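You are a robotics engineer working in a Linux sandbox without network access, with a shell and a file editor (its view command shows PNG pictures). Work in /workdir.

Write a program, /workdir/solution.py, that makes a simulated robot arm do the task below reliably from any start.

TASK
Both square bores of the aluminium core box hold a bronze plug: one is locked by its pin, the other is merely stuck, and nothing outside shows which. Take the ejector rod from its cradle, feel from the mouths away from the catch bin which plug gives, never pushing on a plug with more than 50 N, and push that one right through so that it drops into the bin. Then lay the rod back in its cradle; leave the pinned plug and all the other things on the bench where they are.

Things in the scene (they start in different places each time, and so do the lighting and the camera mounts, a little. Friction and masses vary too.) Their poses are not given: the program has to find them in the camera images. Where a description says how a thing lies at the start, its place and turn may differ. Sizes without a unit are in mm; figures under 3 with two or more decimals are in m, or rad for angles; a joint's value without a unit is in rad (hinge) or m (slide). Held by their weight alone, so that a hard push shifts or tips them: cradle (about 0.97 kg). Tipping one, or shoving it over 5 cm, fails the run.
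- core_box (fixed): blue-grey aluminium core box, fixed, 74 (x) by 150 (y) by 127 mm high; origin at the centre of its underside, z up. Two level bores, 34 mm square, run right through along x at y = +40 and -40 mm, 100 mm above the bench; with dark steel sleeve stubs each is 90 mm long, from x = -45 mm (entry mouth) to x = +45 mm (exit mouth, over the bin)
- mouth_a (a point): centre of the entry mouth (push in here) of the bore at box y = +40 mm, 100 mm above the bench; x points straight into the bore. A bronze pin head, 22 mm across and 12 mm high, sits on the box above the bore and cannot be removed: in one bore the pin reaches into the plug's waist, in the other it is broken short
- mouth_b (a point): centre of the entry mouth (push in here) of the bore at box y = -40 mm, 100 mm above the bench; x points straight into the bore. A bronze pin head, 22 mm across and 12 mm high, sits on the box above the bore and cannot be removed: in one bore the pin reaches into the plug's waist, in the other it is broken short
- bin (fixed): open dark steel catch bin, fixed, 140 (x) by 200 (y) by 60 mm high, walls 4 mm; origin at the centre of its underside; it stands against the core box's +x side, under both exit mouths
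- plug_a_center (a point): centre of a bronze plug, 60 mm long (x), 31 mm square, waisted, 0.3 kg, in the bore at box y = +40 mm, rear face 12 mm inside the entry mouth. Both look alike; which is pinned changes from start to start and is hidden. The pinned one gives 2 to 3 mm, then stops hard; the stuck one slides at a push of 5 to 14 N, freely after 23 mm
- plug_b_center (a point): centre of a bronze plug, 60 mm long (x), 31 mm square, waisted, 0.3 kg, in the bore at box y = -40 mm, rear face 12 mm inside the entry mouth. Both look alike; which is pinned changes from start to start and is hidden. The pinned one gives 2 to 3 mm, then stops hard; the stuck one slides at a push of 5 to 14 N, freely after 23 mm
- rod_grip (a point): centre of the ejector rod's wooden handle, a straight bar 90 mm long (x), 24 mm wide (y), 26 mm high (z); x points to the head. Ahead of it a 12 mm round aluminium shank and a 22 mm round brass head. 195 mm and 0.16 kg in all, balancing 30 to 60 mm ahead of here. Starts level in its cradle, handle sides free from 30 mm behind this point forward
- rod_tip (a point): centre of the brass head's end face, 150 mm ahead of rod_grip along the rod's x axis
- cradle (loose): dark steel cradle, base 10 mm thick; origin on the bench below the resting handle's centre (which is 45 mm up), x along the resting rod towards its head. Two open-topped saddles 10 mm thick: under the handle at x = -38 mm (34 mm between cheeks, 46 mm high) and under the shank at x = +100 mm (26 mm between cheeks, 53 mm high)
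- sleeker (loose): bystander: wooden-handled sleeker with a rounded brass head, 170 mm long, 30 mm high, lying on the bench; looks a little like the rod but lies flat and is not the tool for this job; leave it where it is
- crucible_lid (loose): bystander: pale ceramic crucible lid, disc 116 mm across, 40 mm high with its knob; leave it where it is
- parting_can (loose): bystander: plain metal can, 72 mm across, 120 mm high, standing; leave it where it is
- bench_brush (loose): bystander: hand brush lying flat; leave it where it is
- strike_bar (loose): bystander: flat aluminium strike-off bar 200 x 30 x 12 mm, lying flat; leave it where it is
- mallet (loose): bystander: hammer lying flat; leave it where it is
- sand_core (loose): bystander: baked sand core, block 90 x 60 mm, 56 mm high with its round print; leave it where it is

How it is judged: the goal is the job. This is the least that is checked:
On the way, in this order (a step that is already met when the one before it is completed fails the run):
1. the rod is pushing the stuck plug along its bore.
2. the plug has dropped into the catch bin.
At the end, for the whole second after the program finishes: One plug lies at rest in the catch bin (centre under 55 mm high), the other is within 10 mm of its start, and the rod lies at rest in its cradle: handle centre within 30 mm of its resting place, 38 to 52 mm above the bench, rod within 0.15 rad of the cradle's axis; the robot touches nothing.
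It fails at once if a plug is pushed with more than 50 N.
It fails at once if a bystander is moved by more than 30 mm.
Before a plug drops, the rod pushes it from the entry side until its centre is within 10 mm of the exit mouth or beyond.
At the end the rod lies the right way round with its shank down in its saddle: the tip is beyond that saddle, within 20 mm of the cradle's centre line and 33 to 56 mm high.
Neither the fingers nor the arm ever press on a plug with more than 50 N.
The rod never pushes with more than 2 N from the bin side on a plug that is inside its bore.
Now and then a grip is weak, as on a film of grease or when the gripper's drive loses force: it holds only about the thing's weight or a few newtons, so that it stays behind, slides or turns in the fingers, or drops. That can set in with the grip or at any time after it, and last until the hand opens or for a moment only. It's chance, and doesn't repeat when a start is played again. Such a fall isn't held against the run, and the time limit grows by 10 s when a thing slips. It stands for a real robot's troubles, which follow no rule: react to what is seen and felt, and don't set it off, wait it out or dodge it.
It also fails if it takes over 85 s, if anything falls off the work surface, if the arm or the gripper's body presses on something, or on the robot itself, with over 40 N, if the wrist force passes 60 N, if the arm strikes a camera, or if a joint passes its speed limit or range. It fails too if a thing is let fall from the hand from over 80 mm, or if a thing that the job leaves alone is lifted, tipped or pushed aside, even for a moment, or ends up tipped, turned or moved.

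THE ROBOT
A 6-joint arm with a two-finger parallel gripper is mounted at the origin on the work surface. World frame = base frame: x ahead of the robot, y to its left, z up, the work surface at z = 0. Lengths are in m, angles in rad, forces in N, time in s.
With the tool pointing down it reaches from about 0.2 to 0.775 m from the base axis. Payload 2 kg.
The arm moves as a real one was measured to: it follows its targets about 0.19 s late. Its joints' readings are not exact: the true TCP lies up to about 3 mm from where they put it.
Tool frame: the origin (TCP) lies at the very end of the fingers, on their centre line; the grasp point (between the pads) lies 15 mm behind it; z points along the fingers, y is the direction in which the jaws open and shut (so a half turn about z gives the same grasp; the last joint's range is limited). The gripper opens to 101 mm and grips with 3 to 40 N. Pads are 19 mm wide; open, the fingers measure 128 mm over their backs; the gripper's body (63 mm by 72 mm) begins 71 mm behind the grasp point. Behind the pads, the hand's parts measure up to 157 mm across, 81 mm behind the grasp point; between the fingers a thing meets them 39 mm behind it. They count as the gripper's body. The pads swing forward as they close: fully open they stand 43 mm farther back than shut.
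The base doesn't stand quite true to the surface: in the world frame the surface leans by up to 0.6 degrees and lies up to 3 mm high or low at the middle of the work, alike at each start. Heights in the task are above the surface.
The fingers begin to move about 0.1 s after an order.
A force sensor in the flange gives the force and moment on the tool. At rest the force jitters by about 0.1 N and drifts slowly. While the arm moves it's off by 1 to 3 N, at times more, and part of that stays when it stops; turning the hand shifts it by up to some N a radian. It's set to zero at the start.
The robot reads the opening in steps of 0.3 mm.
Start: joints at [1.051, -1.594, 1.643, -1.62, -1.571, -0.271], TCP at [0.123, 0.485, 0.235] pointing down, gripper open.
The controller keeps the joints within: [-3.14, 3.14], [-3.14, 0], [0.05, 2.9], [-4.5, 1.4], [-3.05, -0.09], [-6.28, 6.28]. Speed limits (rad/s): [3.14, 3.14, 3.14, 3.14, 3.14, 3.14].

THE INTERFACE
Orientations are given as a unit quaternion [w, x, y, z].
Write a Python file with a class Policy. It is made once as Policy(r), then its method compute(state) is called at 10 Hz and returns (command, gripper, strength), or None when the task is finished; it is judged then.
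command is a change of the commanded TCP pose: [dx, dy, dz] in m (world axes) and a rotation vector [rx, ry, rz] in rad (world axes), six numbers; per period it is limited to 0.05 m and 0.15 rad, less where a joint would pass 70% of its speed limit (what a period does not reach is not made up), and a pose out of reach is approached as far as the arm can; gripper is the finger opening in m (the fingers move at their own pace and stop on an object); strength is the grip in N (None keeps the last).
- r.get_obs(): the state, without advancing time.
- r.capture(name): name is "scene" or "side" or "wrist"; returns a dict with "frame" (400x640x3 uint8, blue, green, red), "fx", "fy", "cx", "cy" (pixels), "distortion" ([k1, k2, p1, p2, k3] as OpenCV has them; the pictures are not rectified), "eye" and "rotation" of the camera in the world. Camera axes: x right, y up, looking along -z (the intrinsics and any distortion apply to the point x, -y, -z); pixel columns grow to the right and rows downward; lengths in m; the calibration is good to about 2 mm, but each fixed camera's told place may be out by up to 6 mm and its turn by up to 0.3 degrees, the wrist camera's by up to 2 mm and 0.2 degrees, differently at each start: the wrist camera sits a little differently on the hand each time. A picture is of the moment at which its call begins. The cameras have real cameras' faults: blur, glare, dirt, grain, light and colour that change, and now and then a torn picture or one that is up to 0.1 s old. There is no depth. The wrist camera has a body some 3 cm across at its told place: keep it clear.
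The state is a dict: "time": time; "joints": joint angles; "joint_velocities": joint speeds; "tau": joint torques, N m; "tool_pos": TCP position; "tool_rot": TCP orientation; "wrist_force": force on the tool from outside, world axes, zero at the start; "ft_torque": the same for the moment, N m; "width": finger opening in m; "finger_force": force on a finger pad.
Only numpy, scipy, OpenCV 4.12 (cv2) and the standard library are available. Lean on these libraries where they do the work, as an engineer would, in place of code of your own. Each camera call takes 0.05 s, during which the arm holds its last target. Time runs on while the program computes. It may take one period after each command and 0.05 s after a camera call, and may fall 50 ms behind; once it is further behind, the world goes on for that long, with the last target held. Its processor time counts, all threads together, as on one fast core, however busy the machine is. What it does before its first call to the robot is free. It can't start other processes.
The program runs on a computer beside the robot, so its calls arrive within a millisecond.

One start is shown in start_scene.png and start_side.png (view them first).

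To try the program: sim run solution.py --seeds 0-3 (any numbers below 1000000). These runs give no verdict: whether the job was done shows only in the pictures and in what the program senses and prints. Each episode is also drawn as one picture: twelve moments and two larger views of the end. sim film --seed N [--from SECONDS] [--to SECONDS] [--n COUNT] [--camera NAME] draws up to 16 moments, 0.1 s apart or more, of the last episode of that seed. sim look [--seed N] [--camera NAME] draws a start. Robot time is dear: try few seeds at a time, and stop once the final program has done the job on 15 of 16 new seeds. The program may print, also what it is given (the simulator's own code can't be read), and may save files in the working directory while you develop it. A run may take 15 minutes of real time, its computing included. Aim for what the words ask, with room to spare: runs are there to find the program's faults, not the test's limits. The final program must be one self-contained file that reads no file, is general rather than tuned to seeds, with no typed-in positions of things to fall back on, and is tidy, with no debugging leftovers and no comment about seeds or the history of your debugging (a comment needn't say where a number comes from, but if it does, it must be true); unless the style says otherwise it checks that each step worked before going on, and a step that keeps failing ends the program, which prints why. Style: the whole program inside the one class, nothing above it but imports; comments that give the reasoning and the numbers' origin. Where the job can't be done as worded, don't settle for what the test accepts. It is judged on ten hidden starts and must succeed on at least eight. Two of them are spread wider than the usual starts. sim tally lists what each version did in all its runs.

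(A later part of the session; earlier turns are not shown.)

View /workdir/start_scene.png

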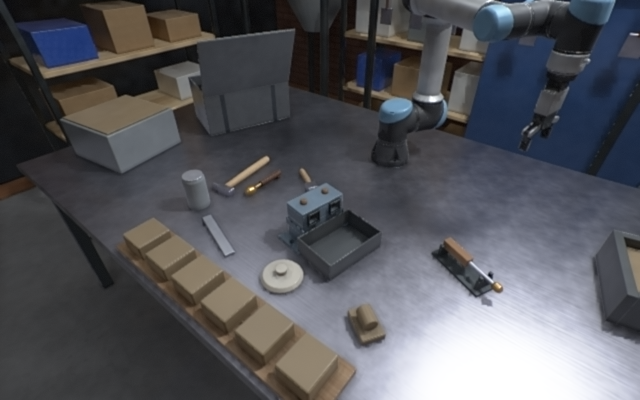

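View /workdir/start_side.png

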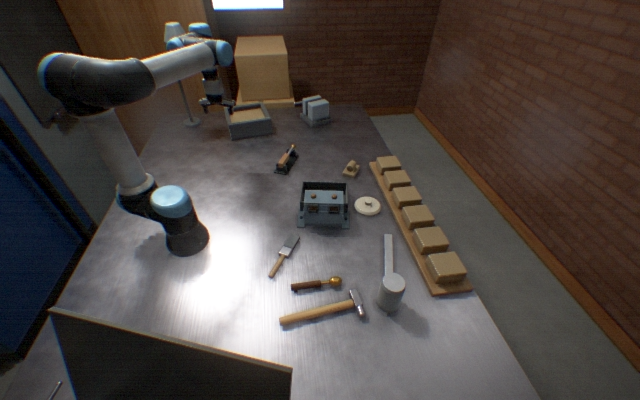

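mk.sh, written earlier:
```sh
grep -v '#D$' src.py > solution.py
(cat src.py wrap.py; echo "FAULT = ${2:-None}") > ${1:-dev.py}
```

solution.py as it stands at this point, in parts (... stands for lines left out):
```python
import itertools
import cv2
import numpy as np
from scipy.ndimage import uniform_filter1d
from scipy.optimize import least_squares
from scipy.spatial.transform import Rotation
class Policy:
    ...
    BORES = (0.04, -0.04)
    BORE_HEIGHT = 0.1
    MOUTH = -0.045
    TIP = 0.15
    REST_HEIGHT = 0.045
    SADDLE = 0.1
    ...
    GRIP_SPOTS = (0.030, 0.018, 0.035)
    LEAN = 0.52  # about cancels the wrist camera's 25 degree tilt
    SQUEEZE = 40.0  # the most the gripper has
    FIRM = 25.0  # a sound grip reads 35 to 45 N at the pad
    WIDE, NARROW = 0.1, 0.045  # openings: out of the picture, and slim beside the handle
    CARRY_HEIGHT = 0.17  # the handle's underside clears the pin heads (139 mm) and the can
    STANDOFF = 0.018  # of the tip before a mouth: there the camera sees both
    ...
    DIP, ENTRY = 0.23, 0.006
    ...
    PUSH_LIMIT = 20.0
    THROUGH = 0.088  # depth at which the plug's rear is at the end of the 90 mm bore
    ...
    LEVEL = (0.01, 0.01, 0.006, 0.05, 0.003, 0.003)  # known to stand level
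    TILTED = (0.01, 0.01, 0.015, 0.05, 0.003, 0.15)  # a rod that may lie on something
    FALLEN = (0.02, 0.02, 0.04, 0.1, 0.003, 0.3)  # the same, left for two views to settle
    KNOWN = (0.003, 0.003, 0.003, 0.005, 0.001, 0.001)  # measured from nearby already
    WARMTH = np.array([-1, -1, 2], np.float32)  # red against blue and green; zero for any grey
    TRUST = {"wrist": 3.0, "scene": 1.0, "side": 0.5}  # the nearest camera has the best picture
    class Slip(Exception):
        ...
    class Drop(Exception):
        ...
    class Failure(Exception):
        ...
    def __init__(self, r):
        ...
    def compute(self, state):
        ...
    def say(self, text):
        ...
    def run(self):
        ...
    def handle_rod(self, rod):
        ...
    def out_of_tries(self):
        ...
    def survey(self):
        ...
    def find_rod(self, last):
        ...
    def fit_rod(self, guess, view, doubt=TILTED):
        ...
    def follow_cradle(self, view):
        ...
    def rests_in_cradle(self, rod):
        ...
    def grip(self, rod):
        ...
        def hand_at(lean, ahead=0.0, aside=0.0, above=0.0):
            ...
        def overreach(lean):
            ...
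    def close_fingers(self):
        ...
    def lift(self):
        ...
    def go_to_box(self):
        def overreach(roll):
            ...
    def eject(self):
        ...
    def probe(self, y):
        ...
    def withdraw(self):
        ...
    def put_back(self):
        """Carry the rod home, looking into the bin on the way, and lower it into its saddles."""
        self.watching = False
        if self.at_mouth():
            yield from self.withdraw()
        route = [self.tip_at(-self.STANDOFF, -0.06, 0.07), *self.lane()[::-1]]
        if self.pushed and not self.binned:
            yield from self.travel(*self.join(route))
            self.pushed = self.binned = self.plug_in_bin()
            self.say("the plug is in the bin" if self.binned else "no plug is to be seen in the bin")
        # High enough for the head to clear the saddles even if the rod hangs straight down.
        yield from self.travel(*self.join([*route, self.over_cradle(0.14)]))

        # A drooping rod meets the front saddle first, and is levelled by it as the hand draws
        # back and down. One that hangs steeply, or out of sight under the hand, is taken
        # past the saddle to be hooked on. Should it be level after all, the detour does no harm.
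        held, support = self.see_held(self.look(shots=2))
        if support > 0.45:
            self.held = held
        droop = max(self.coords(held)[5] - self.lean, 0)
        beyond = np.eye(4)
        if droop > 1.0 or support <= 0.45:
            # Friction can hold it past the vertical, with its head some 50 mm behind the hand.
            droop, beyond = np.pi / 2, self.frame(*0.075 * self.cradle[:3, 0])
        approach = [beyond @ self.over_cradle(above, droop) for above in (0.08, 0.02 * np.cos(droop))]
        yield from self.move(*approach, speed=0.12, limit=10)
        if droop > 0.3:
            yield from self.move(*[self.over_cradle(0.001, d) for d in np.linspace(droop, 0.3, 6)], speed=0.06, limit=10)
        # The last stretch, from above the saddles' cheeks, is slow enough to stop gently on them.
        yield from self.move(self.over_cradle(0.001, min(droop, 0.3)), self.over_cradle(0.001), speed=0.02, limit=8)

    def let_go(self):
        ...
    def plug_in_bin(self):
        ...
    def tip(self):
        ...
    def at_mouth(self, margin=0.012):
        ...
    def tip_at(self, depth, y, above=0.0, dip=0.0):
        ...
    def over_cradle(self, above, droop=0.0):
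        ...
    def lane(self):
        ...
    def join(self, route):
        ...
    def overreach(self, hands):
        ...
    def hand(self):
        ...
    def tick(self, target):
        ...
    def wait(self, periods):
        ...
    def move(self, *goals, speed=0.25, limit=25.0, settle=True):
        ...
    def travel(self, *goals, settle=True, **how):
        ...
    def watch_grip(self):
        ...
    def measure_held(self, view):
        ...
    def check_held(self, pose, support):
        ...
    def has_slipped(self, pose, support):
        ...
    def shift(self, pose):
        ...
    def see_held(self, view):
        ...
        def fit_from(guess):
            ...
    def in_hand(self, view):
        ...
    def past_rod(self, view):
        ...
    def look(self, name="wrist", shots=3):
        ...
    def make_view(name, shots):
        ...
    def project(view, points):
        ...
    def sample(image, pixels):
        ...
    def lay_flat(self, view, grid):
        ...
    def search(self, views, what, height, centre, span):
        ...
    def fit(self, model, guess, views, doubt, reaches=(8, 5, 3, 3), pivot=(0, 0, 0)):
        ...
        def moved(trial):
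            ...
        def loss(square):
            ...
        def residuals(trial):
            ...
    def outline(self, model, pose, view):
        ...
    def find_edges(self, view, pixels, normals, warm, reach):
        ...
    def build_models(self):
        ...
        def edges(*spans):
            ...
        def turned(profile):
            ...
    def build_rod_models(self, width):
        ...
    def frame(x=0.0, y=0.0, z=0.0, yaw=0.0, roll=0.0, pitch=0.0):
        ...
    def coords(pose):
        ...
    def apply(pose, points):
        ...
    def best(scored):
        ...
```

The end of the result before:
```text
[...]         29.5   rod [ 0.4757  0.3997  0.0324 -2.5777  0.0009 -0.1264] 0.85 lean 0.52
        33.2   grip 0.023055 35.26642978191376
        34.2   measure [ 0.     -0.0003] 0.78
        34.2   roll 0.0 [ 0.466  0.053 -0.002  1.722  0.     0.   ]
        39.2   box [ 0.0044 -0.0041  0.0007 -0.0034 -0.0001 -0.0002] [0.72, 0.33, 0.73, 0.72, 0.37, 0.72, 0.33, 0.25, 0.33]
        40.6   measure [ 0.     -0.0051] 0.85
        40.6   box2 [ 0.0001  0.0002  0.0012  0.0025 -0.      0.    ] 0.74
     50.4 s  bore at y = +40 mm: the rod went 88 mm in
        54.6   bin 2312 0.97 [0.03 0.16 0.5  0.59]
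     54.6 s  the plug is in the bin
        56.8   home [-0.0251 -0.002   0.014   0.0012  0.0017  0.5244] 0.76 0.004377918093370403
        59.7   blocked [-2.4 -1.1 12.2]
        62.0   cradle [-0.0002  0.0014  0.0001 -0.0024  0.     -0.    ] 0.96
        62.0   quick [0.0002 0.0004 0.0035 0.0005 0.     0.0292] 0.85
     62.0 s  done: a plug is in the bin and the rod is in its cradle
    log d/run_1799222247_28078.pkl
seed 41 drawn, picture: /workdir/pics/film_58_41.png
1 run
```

```bash
cd /workdir; sed -i 's/if droop > 1.0 or support <= 0.45:/if droop > 0.7 or support <= 0.45:/' src.py; sh mk.sh; grep -n 'dbg\|trace' solution.py; awk 'length>120{print FILENAME": "FNR": "length}' solution.py; python3 -m pyflakes solution.py; sed -n 1,470p solution.py
```

```text
solution.py: 386: 121
import itertools

import cv2
import numpy as np
from scipy.ndimage import uniform_filter1d
from scipy.optimize import least_squares
from scipy.spatial.transform import Rotation


class Policy:
    """Ejects the stuck plug from the core box with the rod, and lays the rod back.

    The rod and the box are found by their colours and then measured by fitting their edges
    in wrist pictures. The rod is gripped with the hand leaning back, so that the wrist camera
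    looks straight down on rod and mouth together: its mounting error then cancels, and any
    slip of the rod can be seen. Each plug is felt for with a force limit. A rod that slips is
    laid down and gripped afresh; one that falls is looked for and picked up.

    Poses are 4x4 matrices in the world, in m and rad. The hand's frame has its origin between
    the pads, z up along the fingers and x towards the camera. The steps are generators that
    yield one command per period.
    """

    # From the task, in the frames of the box, the rod and the cradle.
    BORES = (0.04, -0.04)
    BORE_HEIGHT = 0.1
    MOUTH = -0.045
    TIP = 0.15
    REST_HEIGHT = 0.045
    SADDLE = 0.1

    # Grip near the balance point (30 to 60 mm), with the pads still on the handle (ends at
    # 45 mm). The other spots are for when something is in the fingers' way.
    GRIP_SPOTS = (0.030, 0.018, 0.035)
    LEAN = 0.52  # about cancels the wrist camera's 25 degree tilt
    SQUEEZE = 40.0  # the most the gripper has
    FIRM = 25.0  # a sound grip reads 35 to 45 N at the pad
    WIDE, NARROW = 0.1, 0.045  # openings: out of the picture, and slim beside the handle
    CARRY_HEIGHT = 0.17  # the handle's underside clears the pin heads (139 mm) and the can
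    STANDOFF = 0.018  # of the tip before a mouth: there the camera sees both
    # The can may stand just behind the rod's tail. Pitched by DIP, the tail passes 10 mm over
    # it, and the rod is level only with its tip past ENTRY, half way to the plug.
    DIP, ENTRY = 0.23, 0.006

    # The stuck plug takes at most 14 N and the sensor may be 3 N out. Arm and grip were
    # measured to give 1 mm per 5.5 N, so at 1 mm a period the lag adds only some 10 N.
    PUSH_LIMIT = 20.0
    THROUGH = 0.088  # depth at which the plug's rear is at the end of the 90 mm bore

    # How far a guess may be out in x, y, z, yaw, roll and pitch.
    LEVEL = (0.01, 0.01, 0.006, 0.05, 0.003, 0.003)  # known to stand level
    TILTED = (0.01, 0.01, 0.015, 0.05, 0.003, 0.15)  # a rod that may lie on something
    FALLEN = (0.02, 0.02, 0.04, 0.1, 0.003, 0.3)  # the same, left for two views to settle
    KNOWN = (0.003, 0.003, 0.003, 0.005, 0.001, 0.001)  # measured from nearby already

    WARMTH = np.array([-1, -1, 2], np.float32)  # red against blue and green; zero for any grey
    TRUST = {"wrist": 3.0, "scene": 1.0, "side": 0.5}  # the nearest camera has the best picture

    class Slip(Exception):
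        """The rod has moved in the fingers, or they no longer hold it firmly."""

    class Drop(Exception):
        """The rod has left the fingers."""

    class Failure(Exception):
        """A step cannot be done."""

    def __init__(self, r):
        self.robot = r
        self.build_models()
        self.build_rod_models(0.024)
        # The grasp point is 15 mm behind the TCP, and about 2.5 mm more at the handle's width.
        self.tool_to_hand = self.frame(z=-0.0175, roll=np.pi)
        self.state = self.target = None  # latest readings; commanded hand pose
        self.box = self.cradle = None
        self.camera = self.held = None  # wrist camera and gripped rod, in the hand's frame
        self.opening = self.WIDE
        self.lean, self.roll = self.LEAN, 0.0
        self.watching = False
        self.ticks = self.weak_ticks = self.probes = self.passes = self.blocked_grips = 0
        self.bores = list(self.BORES)  # the next one to try comes first
        self.pushed = self.binned = False
        self.steps = self.run()

    def compute(self, state):
        self.state = state
        return next(self.steps, None)

    def say(self, text):
        print(f"{self.state['time']:5.1f} s  {text}")

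    # ------------------------------------------------------------------ the job

    def run(self):
        self.target = self.hand()
        view = self.look(shots=1)
        camera = np.eye(4)
        camera[:3, :3], camera[:3, 3] = view["axes"], view["eye"]
        self.camera = np.linalg.inv(self.target) @ camera
        try:
            rod = yield from self.survey()
            for _ in range(6):
                last = yield from self.handle_rod(rod)
                rod = yield from self.find_rod(last)
                if self.rests_in_cradle(rod):
                    if self.binned:
                        self.say("done: a plug is in the bin and the rod is in its cradle")
                        return
                    if self.out_of_tries():
                        raise self.Failure("no plug is seen in the bin" if self.passes else "neither plug gives")
            raise self.Failure("the job is not done after six grips of the rod")
        except self.Failure as failure:
            self.say(f"giving up: {failure}")

    def handle_rod(self, rod):
        """Grip the rod, do what is left of the job and let go. Returns where it should lie now."""
        try:
            rod, gripped = yield from self.grip(rod)
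            if not gripped:
                self.say("the rod was not gripped")
            elif (yield from self.lift()):
                try:
                    if not self.pushed and not self.out_of_tries():
                        yield from self.go_to_box()
                        yield from self.eject()
                except self.Slip as slip:
                    self.say(f"{slip}: taking it back to grip it afresh")
                yield from self.put_back()
                rod = self.cradle @ self.frame(z=self.REST_HEIGHT)
        except self.Drop:
            self.say("the rod has left the fingers")
            rod = self.hand() @ self.held
            self.build_rod_models(0.025)  # it may have landed on any side
        yield from self.let_go()
        return rod

    def out_of_tries(self):
        """Three probes of each bore, or twice right through one, is all that can be of use."""
        return self.probes >= 6 or self.passes >= 2

    def survey(self):
        """Find the box, and return the rod's pose. Both are good to about 10 mm."""
        views = [self.look(name, 2) for name in ("scene", "side")]
        # From here the wrist camera sees the bench from about 0.27 to 0.75 m ahead of the base.
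        yield from self.travel(self.frame(0.35, 0.14, 0.42, pitch=-0.47), speed=0.3)
        area = (0.48, 0.12), 1.1
        for _ in range(3):
            wrist = [self.look()]
            # The sleeker and the brush match the rod's colours fairly well, but not its edges.
            rods, boxes = [], []
            for score, x, y, yaw in self.search(views + wrist, "rod", 0.052, *area)[:3]:
                support, pose = self.fit_rod(self.frame(x, y, self.REST_HEIGHT, yaw), wrist[0], self.LEVEL)
                rods.append((score + support / 2, pose))
            # The box's top is symmetric: the bin's rim tells which way round it stands.
            for score, x, y, yaw in self.search(views + wrist, "box", 0.13, *area)[:3]:
                for half in (0, np.pi):
                    pose, support = self.fit(self.box_model, self.frame(x, y, 0, yaw + half), wrist, self.LEVEL)
                    _, rim = self.fit(self.bin_model, pose, wrist, self.KNOWN, (3,))
                    boxes.append((score + support / 2 + rim / 2, pose))
            (rod_score, rod), (box_score, self.box) = self.best(rods), self.best(boxes)
            if min(rod_score, box_score) > 0.85:  # true matches score about 1.3
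                return rod
        raise self.Failure("the rod and the core box were not both found")

    def find_rod(self, last):
        """The pose of the rod after the hand has let go of it at, or lost it near, 'last'."""
        view = self.look()
        self.follow_cradle(view)
        support, rod = self.fit_rod(last, view)
        if support > 0.65:
            return rod
        centre = self.apply(last, (0.04, 0, 0))
        heading = self.coords(self.target)[3]
        for height, span in ((0.24, 0.7), (0.36, 1.1)):
            # The more the hand leans the nearer the camera is to it; less lean reaches farther.
            overhead = [self.frame(*centre[:2], height, heading) @ self.frame(-0.1 * lean, pitch=-lean)
                        for lean in (0.45, 0.25, 0.0)]
            yield from self.travel(min(overhead, key=lambda hand: self.overreach([hand])))
            views = [self.look(), self.look("scene", 2)]
            guesses = [last]
            for level in (0.02, 0.055):  # on the bench, or on the cradle, the bin or a bystander
                guesses += [self.frame(x, y, level - 0.007, yaw + half)
                            for _, x, y, yaw in self.search(views, "rod", level, centre, span)[:3]
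                            for half in (0, np.pi)]
            support, rod = self.best(self.fit_rod(guess, views[0]) for guess in guesses)
            if support > 0.55:
                return rod
        raise self.Failure("the rod is nowhere to be seen")

    def fit_rod(self, guess, view, doubt=TILTED):
        """Support and pose. The head counts as much as the far longer outline of the handle,
        which fits just as well back to front."""
        rod, support = self.fit(self.rod_model, guess, [view], doubt, (14, 8, 4, 3))
        _, head = self.fit(self.head_model, rod, [view], self.KNOWN, (3,))
        return (support + head) / 2, rod

    def follow_cradle(self, view):
        """The cradle is loose, and rod or fingers may have shifted it."""
        if self.cradle is not None and np.linalg.norm((self.target - self.cradle)[:2, 3]) < 0.1:
            cradle, support = self.fit(self.cradle_model, self.cradle, [view], (0.01, 0.01, 0.001, 0.05, 0.001, 0.001))
            if support > 0.7 and np.linalg.norm((cradle - self.cradle)[:3, 3]) > 0.0025:  # more than the fit's error
                self.cradle = cradle

    def rests_in_cradle(self, rod):
        if self.cradle is None:
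            return False
        off = self.coords(np.linalg.inv(self.cradle) @ rod) - (0, 0, self.REST_HEIGHT, 0, 0, 0)
        # A rod that has missed either saddle is tilted by about 0.15 rad or more.
        return bool(np.all(abs(off) < (0.015, 0.01, 0.01, 0.1, 0.1, 0.1)))

    def grip(self, rod):
        """Measure the rod from close by and close the fingers on it. Returns its pose and
        whether it is gripped."""
        spot = self.GRIP_SPOTS[self.blocked_grips % len(self.GRIP_SPOTS)]

        def hand_at(lean, ahead=0.0, aside=0.0, above=0.0):
            x, y, z, yaw, _, pitch = self.coords(rod @ self.frame(spot))
            # The fingers' corners reach 18 mm below the grasp point; the box stands on the bench.
            z = max(z, self.box[2, 3] + 0.021)
            return self.frame(x, y, z, yaw) @ self.frame(ahead, aside, above, pitch=pitch - lean)

        def overreach(lean):
            home = [] if self.cradle is None else [self.cradle @ self.frame(spot, 0, self.REST_HEIGHT, pitch=-lean)]
            return self.overreach([hand_at(lean), hand_at(lean, above=0.11), *home])

        self.lean = min(np.linspace(self.LEAN, 0, 7), key=overreach)
        undisturbed = self.cradle is None
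        doubt = self.LEVEL if undisturbed else self.FALLEN
        # Two views 60 mm apart sideways give the height by parallax.
        views = []
        for place in ((0.03, 0.06, 0.11), (0, 0, 0.05)):
            yield from self.travel(hand_at(self.lean, *place))
            views.append(self.look())
            rod, support = self.fit(self.rod_model, rod, views, doubt, (14, 8, 4, 3))
        if support < (0.55 if undisturbed else 0.4):  # the rod in its cradle gets about 0.85
            return rod, False
        if undisturbed:
            self.cradle = rod @ self.frame(z=-self.REST_HEIGHT)

        self.opening = self.NARROW
        yield from self.wait(2)
        # Beside a rod that has fallen something may lie under the fingers, so they go slowly.
        yield from self.move(hand_at(self.lean, above=0.03), speed=0.07, limit=6, settle=False)
        if not (yield from self.move(hand_at(self.lean), speed=0.06 if undisturbed else 0.02, limit=6)):
            self.blocked_grips += 1
            return rod, False
        if not (yield from self.close_fingers()):
            return rod, False
        # The opening tells which side is up (the pads give 1 mm), and with that how high it lay.
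        self.build_rod_models(0.026 if self.state["width"] > 0.0241 else 0.024)
        rod, _ = self.fit(self.rod_model, rod, views, doubt, (3, 3))
        # Closing has centred the rod between the pads, but not changed its height or tilt.
        self.held, _ = self.fit(self.rod_model, np.linalg.inv(self.hand()) @ rod, [self.in_hand(self.look(shots=2))],
                                (0.005, 0.005, 0.001, 0.05, 0.001, 0.001))
        return rod, True

    def close_fingers(self):
        """Returns whether they hold the handle firmly. If they press too weakly they try again."""
        for _ in range(3):
            self.opening = 0.0
            yield from self.wait(7)
            if self.state["finger_force"] > self.FIRM:
                return 0.02 < self.state["width"] < 0.036  # the handle is 24 by 26 mm, 35 over its corners
            self.say(f"the fingers press with only {self.state['finger_force']:.0f} N")
            self.opening = self.NARROW
            yield from self.wait(5)
        return False

    def lift(self):
        """Raise the rod a little and see that it comes along; if not, lower it again."""
        if self.at_mouth():
            yield from self.withdraw()
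            return True
        start = self.target
        yield from self.travel(self.frame(z=0.03) @ start, speed=0.08)
        try:
            self.measure_held(self.look(shots=2))
            return True
        except self.Slip as slip:
            self.say(f"{slip}: setting it down to grip it afresh")
            yield from self.move(start, speed=0.02, limit=8)
            return False

    def go_to_box(self):
        def overreach(roll):
            self.roll = roll
            return self.overreach([self.tip_at(-0.025, y, above) for y in self.BORES for above in (0, 0.07)])

        # The head is round, so the hand may be rolled towards the base to reach a distant box.
        self.roll = min(sorted(np.linspace(-0.6, 0.6, 13), key=abs), key=overreach)
        self.watching = True
        yield from self.travel(*self.join([self.over_cradle(0.11), *self.lane(), self.tip_at(-0.015, 0.03, 0.07)]))
        # The box's front has parallel edges 6 to 8 mm apart, about the survey's error, so the
        # fit is started from several places: right ones get a support of about 0.7, wrong ones
        # 0.3. If glare or dirt spoils the picture, the hand moves over for another.
        fits = []
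        for y in (0.03, -0.02, 0.07):
            if fits:
                yield from self.travel(self.tip_at(-0.015, y, 0.07))
            views = [self.past_rod(self.look())]
            fits += [self.fit(self.box_model, self.box @ self.frame(*start), views, self.LEVEL)[::-1]
                     for start in itertools.product((0, 0.007, -0.007), repeat=2)]
            support, box = self.best(fits)
            if support > 0.5:
                break
        if support < 0.3:
            raise self.Failure("the core box could not be measured")
        self.box = box

    def eject(self):
        while not self.pushed and not self.out_of_tries():
            y = self.bores[0]
            depth = yield from self.probe(y)
            self.say(f"bore at y = {y * 1000:+.0f} mm: the rod went {depth * 1000:.0f} mm in")
            self.probes += 1
            self.pushed = depth > self.THROUGH - 0.008
            self.passes += self.pushed
            # The pinned plug stops the rod 14 to 15 mm in. A stop elsewhere is the sleeve's
            # edge or a jam, and the same bore is measured and tried again.
            if 0.009 < depth < 0.021:
                self.bores.reverse()
            yield from self.withdraw()

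    def probe(self, y):
        """Push the rod into a bore until it is through or meets the force limit. Returns the depth."""
        yield from self.travel(self.tip_at(-self.STANDOFF, y, dip=self.DIP), speed=0.12)
        view = self.look()
        self.measure_held(view)
        box, support = self.fit(self.box_model, self.box, [self.past_rod(view)], self.KNOWN, (5, 3, 3))
        if support > 0.5:  # in flat light the sleeves hardly show, and the earlier fit stands
            self.box = box
        depth, force = self.ENTRY, 0.0
        # Slow enough to stop gently, should the head meet the sleeve's edge.
        if not (yield from self.move(self.tip_at(depth, y, dip=self.DIP), speed=0.018, limit=8, settle=False)):
            return self.tip()[0] - self.MOUTH
        yield from self.travel(self.tip_at(depth, y), speed=0.05)
        tare = self.state["wrist_force"]  # the sensor's offset changes as the hand turns
        while depth < self.THROUGH and force < self.PUSH_LIMIT:
            # Faster only well past the pinned plug's stop, and while the going is easy.
            depth += 0.002 if depth > 0.028 and force < 8 else 0.001
            yield from self.tick(self.tip_at(depth, y))
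            force = np.linalg.norm(self.state["wrist_force"] - tare)
        if force < self.PUSH_LIMIT:
            yield from self.wait(3)
        return self.tip()[0] - self.MOUTH

    def withdraw(self):
        """Draw the rod out of the bore the way it went in."""
        self.watching, watched = False, self.watching  # a slip is dealt with once it is out
        x, y, _ = self.tip()
        y = min(self.BORES, key=lambda bore: abs(bore - y))
        depth = min(x - self.MOUTH, self.ENTRY)
        yield from self.tick(self.hand())  # take the load off at once
        yield from self.travel(self.tip_at(depth, y), speed=0.1, limit=40, settle=False)
        yield from self.travel(self.tip_at(depth, y, dip=self.DIP), self.tip_at(-self.STANDOFF, y, dip=self.DIP),
                               speed=0.07, settle=False)
        self.watching = watched

    def put_back(self):
        """Carry the rod home, looking into the bin on the way, and lower it into its saddles."""
        self.watching = False
        if self.at_mouth():
            yield from self.withdraw()
        route = [self.tip_at(-self.STANDOFF, -0.06, 0.07), *self.lane()[::-1]]
        if self.pushed and not self.binned:
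            yield from self.travel(*self.join(route))
            self.pushed = self.binned = self.plug_in_bin()
            self.say("the plug is in the bin" if self.binned else "no plug is to be seen in the bin")
        # High enough for the head to clear the saddles even if the rod hangs straight down.
        yield from self.travel(*self.join([*route, self.over_cradle(0.14)]))

        # A drooping rod meets the front saddle first, and is levelled by it as the hand draws
        # back and down. One that hangs steeply, or out of sight under the hand, is taken
        # past the saddle to be hooked on. Should it be level after all, the detour does no harm.
        held, support = self.see_held(self.look(shots=2))
        if support > 0.45:
            self.held = held
        droop = max(self.coords(held)[5] - self.lean, 0)
        beyond = np.eye(4)
        if droop > 0.7 or support <= 0.45:
            # Friction can hold it past the vertical, with its head some 50 mm behind the hand.
            droop, beyond = np.pi / 2, self.frame(*0.075 * self.cradle[:3, 0])
        approach = [beyond @ self.over_cradle(above, droop) for above in (0.08, 0.02 * np.cos(droop))]
        yield from self.move(*approach, speed=0.12, limit=10)
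        if droop > 0.3:
            yield from self.move(*[self.over_cradle(0.001, d) for d in np.linspace(droop, 0.3, 6)], speed=0.06, limit=10)
        # The last stretch, from above the saddles' cheeks, is slow enough to stop gently on them.
        yield from self.move(self.over_cradle(0.001, min(droop, 0.3)), self.over_cradle(0.001), speed=0.02, limit=8)

    def let_go(self):
        """Open the fingers and rise to where the rod can be seen; they open wide only once clear."""
        self.held, self.watching, self.opening = None, False, self.NARROW
        yield from self.wait(5)
        yield from self.travel(self.frame(z=0.03) @ self.target, speed=0.1, settle=False)
        self.opening = self.WIDE
        yield from self.travel(self.frame(z=0.04) @ self.target, speed=0.12)

    def plug_in_bin(self):
        view = self.past_rod(self.look(shots=2))
        x, y = np.meshgrid(np.arange(0.043, 0.172, 0.002), np.arange(-0.094, 0.095, 0.002))
        warmth, seen = self.lay_flat(view, self.apply(self.box, np.dstack([x, y, np.full(x.shape, 0.035)])))
        # Bronze was measured to be 0.35 to 0.6 warmer than the bin. A plug covers 1000 to 1900 mm2.
        area = 4 * np.count_nonzero(seen * warmth > 0.18)
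        return area > 400

    # ------------------------------------------------------------------ places

    def tip(self):
        """The held rod's tip in the box's frame."""
        return self.apply(np.linalg.inv(self.box) @ self.hand() @ self.held, (self.TIP, 0, 0))

    def at_mouth(self, margin=0.012):
        """Whether the tip is in a bore, or less than the margin before one."""
        x, y, z = self.tip()
        return self.MOUTH - margin < x < 0.06 and abs(y) < 0.06 and abs(z - self.BORE_HEIGHT) < 0.025

    def tip_at(self, depth, y, above=0.0, dip=0.0):
        """Hand pose that points the rod along the bores, its tip this far past the mouths."""
        tip = self.frame(self.MOUTH + depth, y, self.BORE_HEIGHT + above, pitch=dip)
        return self.box @ tip @ self.frame(-self.TIP, roll=self.roll) @ np.linalg.inv(self.held)

    def over_cradle(self, above, droop=0.0):
        """Hand pose that has the shank this far above its saddle, if the rod droops by this angle."""
        x, y, z = np.linalg.inv(self.held)[:3, 3]
        # The fingers must stay between the saddles, and a steep rod's head off the bench.
        lever = self.SADDLE - np.clip(x, -0.015, 0.075) + 0.025 * np.sin(droop) ** 2
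        return self.cradle @ self.frame(self.SADDLE - lever * np.cos(droop), y,
                                        self.REST_HEIGHT + z + lever * np.sin(droop) + above, pitch=-self.lean)

    def lane(self):
        """Hand poses from beside the bin to the box's front corner, on the side nearer the robot.
        Going round rather than over, a rod that droops hits nothing and one that falls can be
        picked up. The bin is 100 mm wide to either side; the first pose has all of it in view."""
        side = np.sign(np.linalg.inv(self.box)[1, 3])
        return [self.box @ self.frame(x, side * y, self.CARRY_HEIGHT, roll=roll, pitch=-self.lean)
                for x, y, roll in ((0.04, 0.16, 0), (-0.14, 0.16, self.roll), (-0.195, 0.11, self.roll))]

    def join(self, route):
        """Up to carrying height, then the rest of a route from the leg the hand is nearest to."""
        stops = np.array([pose[:2, 3] for pose in route])
        gaps = np.linalg.norm(stops - self.target[:2, 3], axis=1)
        detours = gaps[:-1] + gaps[1:] - np.linalg.norm(np.diff(stops, axis=0), axis=1)
        rise = max(self.box[2, 3] + self.CARRY_HEIGHT - 0.015 - self.target[2, 3], 0)
        leg = np.flatnonzero(detours < detours.min() + 0.001)[-1]  # at a stop, the leg that leaves it
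        return [self.frame(z=rise) @ self.target, *route[leg + 1:]]

    def overreach(self, hands):
        """By how much the worst of these poses folds or stretches the arm too far (0 if none)."""
        worst = 0.0
        for hand in hands:
            # The link lengths are a UR5e's, which match this arm's joint and TCP readings.
            tool = hand @ np.linalg.inv(self.tool_to_hand)
            wrist = tool[:3, 3] - 0.333 * tool[:3, 2]
            turn = np.arctan2(wrist[1], wrist[0]) - np.arcsin(min(0.1333 / np.hypot(*wrist[:2]), 1))
            across = np.array([-np.sin(turn), np.cos(turn), 0])
            link = np.cross(across, tool[:3, 2])
            span = np.linalg.norm(wrist + 0.0997 * link / np.linalg.norm(link) - 0.1333 * across - (0, 0, 0.1625))
            worst = max(worst, 0.2 - span, span - 0.77)  # the elbow between about 0.7 and 2.65 rad
        return worst

    # ------------------------------------------------------------------ moving

    def hand(self):
        tool = np.eye(4)
        tool[:3, :3] = Rotation.from_quat(self.state["tool_rot"], scalar_first=True).as_matrix()
        tool[:3, 3] = self.state["tool_pos"]
        return tool @ self.tool_to_hand

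    def tick(self, target):
        """One period, commanding the hand to this pose."""
```

```bash
cd /workdir; python3 - <<'E'
s=open('src.py').read()
def rep(a,b):
    global s
    assert s.count(a)==1,a
    s=s.replace(a,b)
rep('''        # A rod that has missed either saddle is tilted by about 0.15 rad or more.
        return bool(np.all(abs(off) < (0.015, 0.01, 0.01, 0.1, 0.1, 0.1)))''','''        # A seated rod was measured up to 5 mm high and 0.04 rad tilted. One left on top of a cheek
        # would be 10 mm high and tilted by 0.1 rad, one that has missed a saddle tilted by more.
        return bool(np.all(abs(off) < (0.015, 0.01, 0.008, 0.1, 0.1, 0.075)))''')
rep("0.35 to 0.6 warmer","0.3 to 0.65 warmer")
rep("# The grasp point is 15 mm behind the TCP, and about 2.5 mm more at the handle's width.","# The grasp point is 15 mm behind the TCP; the pads' swing is reckoned to add 2.5 mm at 24 mm open.")
rep('''            yield from self.move(*[self.over_cradle(0.001, d) for d in np.linspace(droop, 0.3, 6)], speed=0.06, limit=10)''','''            arc = [self.over_cradle(0.001, angle) for angle in np.linspace(droop, 0.3, 6)]
            yield from self.move(*arc, speed=0.06, limit=10)''')
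open('src.py','w').write(s)
E
sh mk.sh; sim run solution.py --seeds 100-107
```

```text
seed 100: ran (46.93 s, 0.68 s of it while the program computed)
  peaks (forces smoothed over 0.04 s; joint_speed as a share of its limit): {'wrist_N': 25.19, 'joint_speed': 0.41}
  printed:
     20.9 s  bore at y = +40 mm: the rod went 14 mm in
     33.5 s  bore at y = -40 mm: the rod went 88 mm in
     38.1 s  the plug is in the bin
     45.5 s  done: a plug is in the bin and the rod is in its cradle
seed 101: ran (38.5 s, 0.7 s of it while the program computed)
  peaks (forces smoothed over 0.04 s; joint_speed as a share of its limit): {'wrist_N': 3.14, 'joint_speed': 0.3}
  printed:
     25.6 s  bore at y = +40 mm: the rod went 88 mm in
     29.8 s  the plug is in the bin
     37.0 s  done: a plug is in the bin and the rod is in its cradle
seed 102: ran (36.87 s, 0.67 s of it while the program computed)
  peaks (forces smoothed over 0.04 s; joint_speed as a share of its limit): {'wrist_N': 3.83, 'joint_speed': 0.57}
  printed:
     24.5 s  bore at y = +40 mm: the rod went 88 mm in
     28.7 s  the plug is in the bin
     35.4 s  done: a plug is in the bin and the rod is in its cradle
seed 103: ran (39.2 s, 0.4 s of it while the program computed)
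  peaks (forces smoothed over 0.04 s; joint_speed as a share of its limit): {'wrist_N': 4.03, 'joint_speed': 0.59}
  printed:
     25.7 s  bore at y = +40 mm: the rod went 88 mm in
     29.9 s  the plug is in the bin
     37.8 s  done: a plug is in the bin and the rod is in its cradle
seed 104: ran (45.62 s, 0.72 s of it while the program computed)
  peaks (forces smoothed over 0.04 s; joint_speed as a share of its limit): {'wrist_N': 22.02, 'joint_speed': 0.41}
  printed:
     20.0 s  bore at y = +40 mm: the rod went 13 mm in
     32.5 s  bore at y = -40 mm: the rod went 88 mm in
     37.0 s  the plug is in the bin
     44.2 s  done: a plug is in the bin and the rod is in its cradle
seed 105: ran (45.06 s, 0.76 s of it while the program computed)
  peaks (forces smoothed over 0.04 s; joint_speed as a share of its limit): {'wrist_N': 26.33, 'joint_speed': 0.68}
  printed:
     19.7 s  bore at y = +40 mm: the rod went 15 mm in
     32.2 s  bore at y = -40 mm: the rod went 88 mm in
     36.7 s  the plug is in the bin
     43.6 s  done: a plug is in the bin and the rod is in its cradle
seed 106: ran (47.13 s, 0.78 s of it while the program computed)
  peaks (forces smoothed over 0.04 s; joint_speed as a share of its limit): {'wrist_N': 26.09, 'joint_speed': 0.51}
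  printed:
      8.8 s  the fingers press with only 11 N
     21.4 s  bore at y = +40 mm: the rod went 15 mm in
     33.9 s  bore at y = -40 mm: the rod went 88 mm in
     38.4 s  the plug is in the bin
     45.6 s  done: a plug is in the bin and the rod is in its cradle
seed 107: ran (38.63 s, 0.62 s of it while the program computed)
  peaks (forces smoothed over 0.04 s; joint_speed as a share of its limit): {'wrist_N': 4.69, 'joint_speed': 0.48}
  printed:
     25.5 s  bore at y = +40 mm: the rod went 88 mm in
     29.7 s  the plug is in the bin
     37.2 s  done: a plug is in the bin and the rod is in its cradle
seed 100 drawn, picture: /workdir/pics/film_66_100.png
seed 101 drawn, picture: /workdir/pics/film_66_101.png
seed 102 drawn, picture: /workdir/pics/film_66_102.png
seed 103 drawn, picture: /workdir/pics/film_66_103.png
seed 104 drawn, picture: /workdir/pics/film_66_104.png
seed 105 drawn, picture: /workdir/pics/film_66_105.png
seed 106 drawn, picture: /workdir/pics/film_66_106.png
seed 107 drawn, picture: /workdir/pics/film_66_107.png
8 run
```

```bash
cd /workdir; sim run solution.py --seeds 108-115; python3 - <<'E'
import cv2,numpy as np,glob
for k,rng in enumerate((range(100,108),range(108,116))):
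    rows=[]
    for s in rng:
        im=cv2.imread(glob.glob(f'pics/film_*_{s}.png')[-1])
        a=cv2.resize(im[40:200,60:270],(315,240),interpolation=cv2.INTER_CUBIC);b=cv2.resize(im[490:650,960:1170],(315,240),interpolation=cv2.INTER_CUBIC)
        w=cv2.resize(im[700:1050,150:450],(206,240));r=np.hstack([a,b,w]);cv2.putText(r,str(s),(5,20),0,.7,(0,255,255),2);rows.append(r)
    cv2.imwrite(f'm{k}.png',np.vstack([np.hstack(rows[i:i+2]) for i in range(0,8,2)]))
E
```

View /workdir/m0.png

View /workdir/m1.png

```text
seed 108: ran (38.43 s, 0.62 s of it while the program computed)
  peaks (forces smoothed over 0.04 s; joint_speed as a share of its limit): {'wrist_N': 4.62, 'joint_speed': 0.47}
  printed:
     25.5 s  bore at y = +40 mm: the rod went 88 mm in
     29.7 s  the plug is in the bin
     37.0 s  done: a plug is in the bin and the rod is in its cradle
seed 109: ran (46.63 s, 0.68 s of it while the program computed)
  peaks (forces smoothed over 0.04 s; joint_speed as a share of its limit): {'wrist_N': 25.45, 'joint_speed': 0.39}
  printed:
     20.7 s  bore at y = +40 mm: the rod went 15 mm in
     33.2 s  bore at y = -40 mm: the rod went 88 mm in
     37.8 s  the plug is in the bin
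     45.2 s  done: a plug is in the bin and the rod is in its cradle
seed 110: ran (39.53 s, 0.68 s of it while the program computed)
  peaks (forces smoothed over 0.04 s; joint_speed as a share of its limit): {'wrist_N': 3.89, 'joint_speed': 0.39}
  printed:
     26.2 s  bore at y = +40 mm: the rod went 88 mm in
     30.4 s  the plug is in the bin
     38.1 s  done: a plug is in the bin and the rod is in its cradle
seed 111: ran (47.09 s, 0.44 s of it while the program computed)
  peaks (forces smoothed over 0.04 s; joint_speed as a share of its limit): {'wrist_N': 27.39, 'joint_speed': 0.49}
  printed:
      8.5 s  the fingers press with only 8 N
     21.3 s  bore at y = +40 mm: the rod went 15 mm in
     33.9 s  bore at y = -40 mm: the rod went 88 mm in
     38.4 s  the plug is in the bin
     45.6 s  done: a plug is in the bin and the rod is in its cradle
seed 112: ran (38.75 s, 0.7 s of it while the program computed)
  peaks (forces smoothed over 0.04 s; joint_speed as a share of its limit): {'wrist_N': 3.35, 'joint_speed': 0.49}
  printed:
      8.5 s  the fingers press with only 20 N
     26.0 s  bore at y = +40 mm: the rod went 88 mm in
     30.2 s  the plug is in the bin
     37.3 s  done: a plug is in the bin and the rod is in its cradle
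seed 113: ran (38.96 s, 0.66 s of it while the program computed)
  peaks (forces smoothed over 0.04 s; joint_speed as a share of its limit): {'wrist_N': 4.28, 'joint_speed': 0.5}
  printed:
      8.5 s  the fingers press with only 10 N
     26.2 s  bore at y = +40 mm: the rod went 88 mm in
     30.4 s  the plug is in the bin
     37.5 s  done: a plug is in the bin and the rod is in its cradle
seed 114: ran (45.54 s, 0.69 s of it while the program computed)
  peaks (forces smoothed over 0.04 s; joint_speed as a share of its limit): {'wrist_N': 25.82, 'joint_speed': 0.69}
  printed:
     19.9 s  bore at y = +40 mm: the rod went 15 mm in
     32.5 s  bore at y = -40 mm: the rod went 89 mm in
     37.1 s  the plug is in the bin
     44.1 s  done: a plug is in the bin and the rod is in its cradle
seed 115: ran (39.34 s, 0.54 s of it while the program computed)
  peaks (forces smoothed over 0.04 s; joint_speed as a share of its limit): {'wrist_N': 3.69, 'joint_speed': 0.69}
  printed:
     25.8 s  bore at y = +40 mm: the rod went 88 mm in
     30.0 s  the plug is in the bin
     37.9 s  done: a plug is in the bin and the rod is in its cradle
seed 108 drawn, picture: /workdir/pics/film_74_108.png
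seed 109 drawn, picture: /workdir/pics/film_74_109.png
seed 110 drawn, picture: /workdir/pics/film_74_110.png
seed 111 drawn, picture: /workdir/pics/film_74_111.png
seed 112 drawn, picture: /workdir/pics/film_74_112.png
seed 113 drawn, picture: /workdir/pics/film_74_113.png
seed 114 drawn, picture: /workdir/pics/film_74_114.png
seed 115 drawn, picture: /workdir/pics/film_74_115.png
8 run
```

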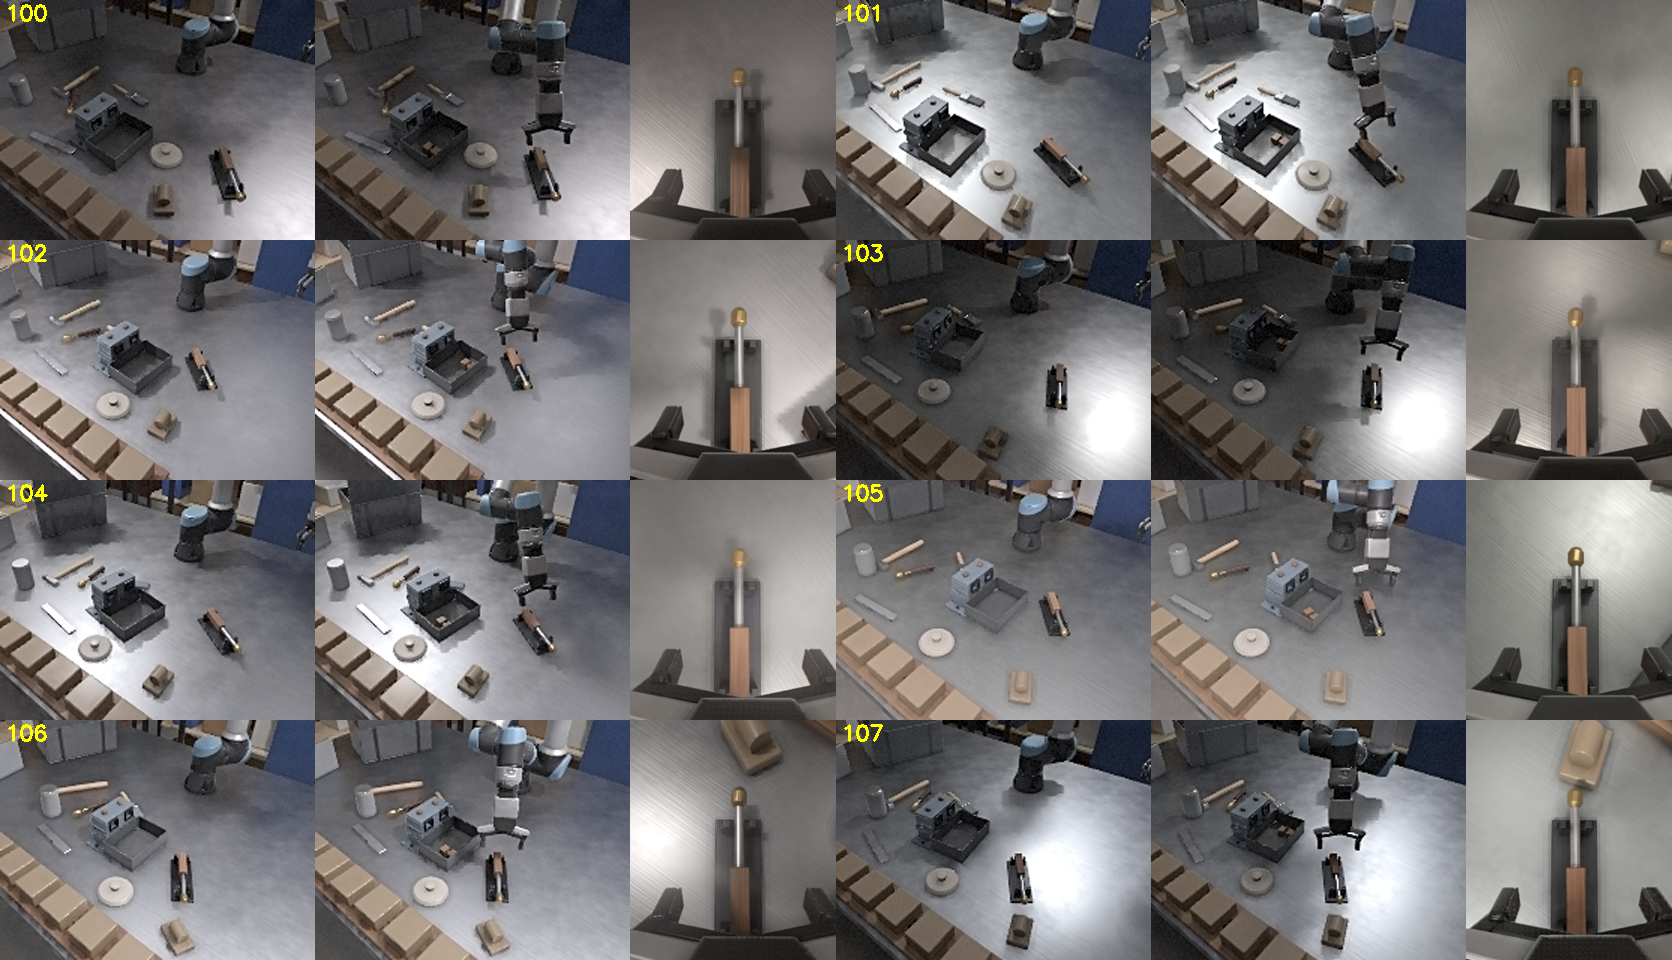

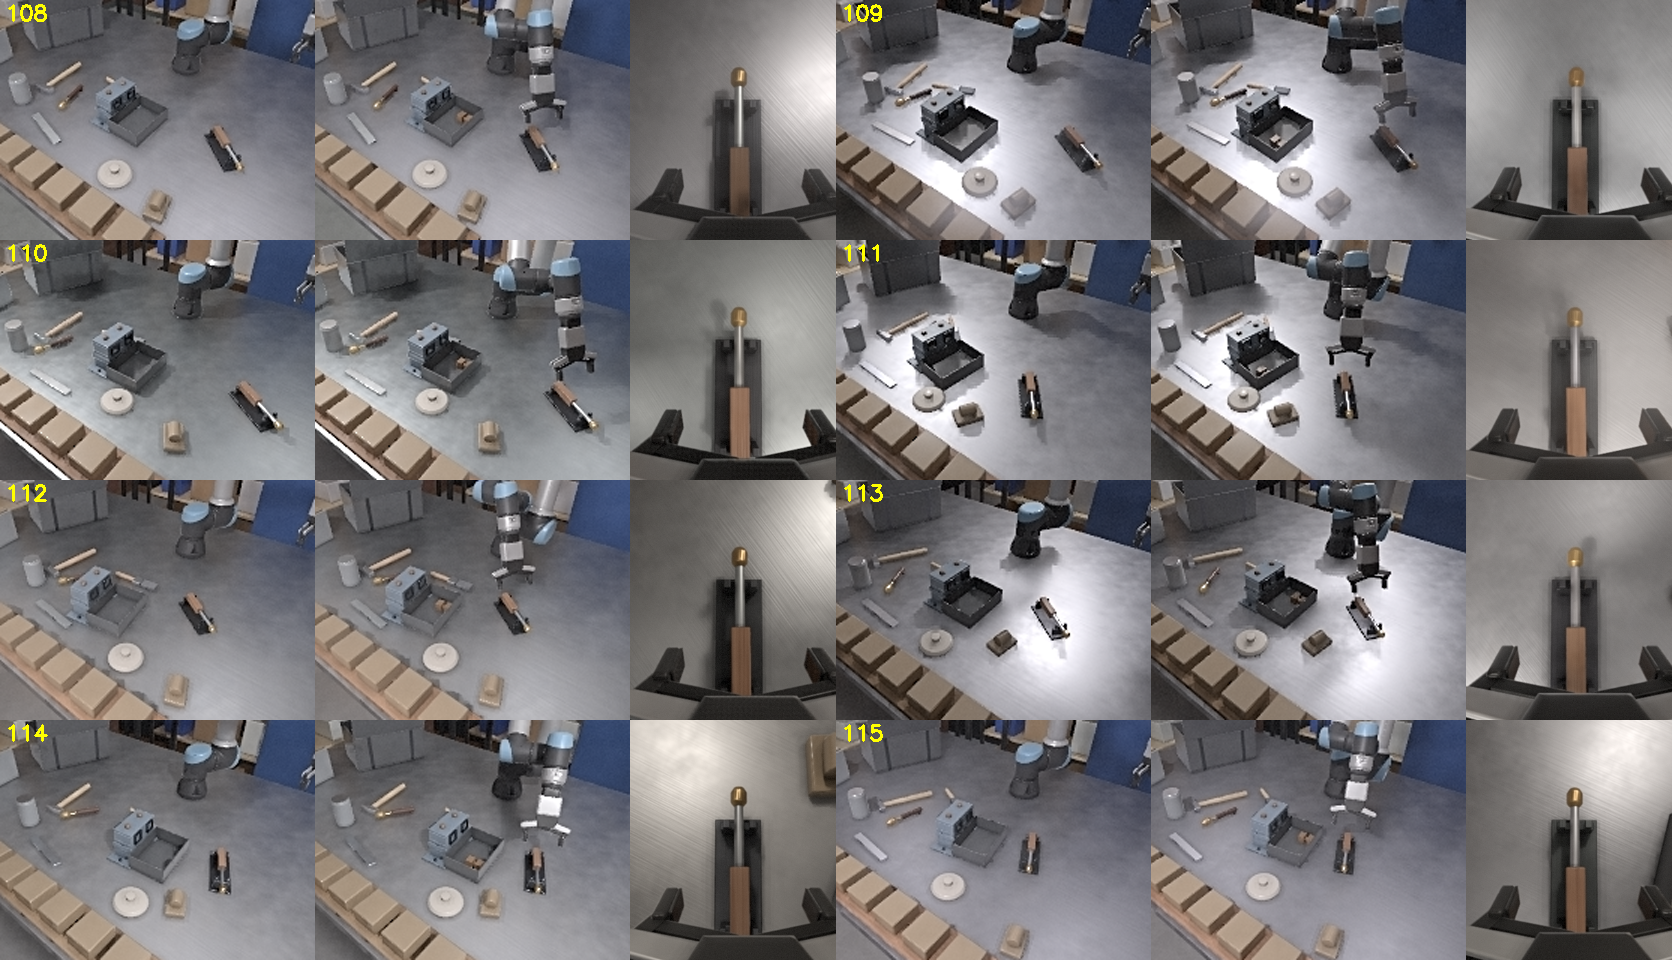

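```bash
cd /workdir; sim tally solution.py; grep -c '' solution.py; grep -n -i 'seed\|dbg\|pickle\|open(' solution.py
```

```text
versions 1-20: 46 runs
version 21, f2.py: 1 runs, on seeds 41; peak wrist force 10 N, highest fall 27 mm, largest shift of a thing to be left alone 0 mm
version 22, f3.py: 1 runs, on seeds 42; peak wrist force 24 N, highest fall 30 mm, largest shift of a thing to be left alone 0 mm
version 23, f4.py: 1 runs, on seeds 44; peak wrist force 6 N, highest fall 34 mm, largest shift of a thing to be left alone 0 mm
version 24, dev.py: 2 runs, on seeds 45-46; peak wrist force 24 N, highest fall 40 mm, largest shift of a thing to be left alone 0 mm
version 25, f2.py: 1 runs, on seeds 41; peak wrist force 8 N, highest fall 28 mm, largest shift of a thing to be left alone 0 mm
version 26, dev.py: 1 runs, on seeds 47; peak wrist force 4 N, highest fall 40 mm, largest shift of a thing to be left alone 0 mm
version 27, f2.py: 1 runs, on seeds 41; peak wrist force 8 N, highest fall 48 mm, largest shift of a thing to be left alone 0 mm
version 28, f3.py: 1 runs, on seeds 43; peak wrist force 28 N, highest fall 29 mm, largest shift of a thing to be left alone 0 mm
version 29, f2.py: 1 runs, on seeds 41; peak wrist force 8 N, highest fall 48 mm, largest shift of a thing to be left alone 0 mm
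version 30, f2.py: 1 runs, on seeds 41; peak wrist force 9 N, highest fall 137 mm, largest shift of a thing to be left alone 0 mm
version 31, f2.py: 1 runs, on seeds 41; peak wrist force 12 N, highest fall 29 mm, largest shift of a thing to be left alone 0 mm
version 32, solution.py as it stands: 16 runs, on seeds 100-115; peak wrist force 27 N, highest fall 42 mm, largest shift of a thing to be left alone 0 mm
815
```

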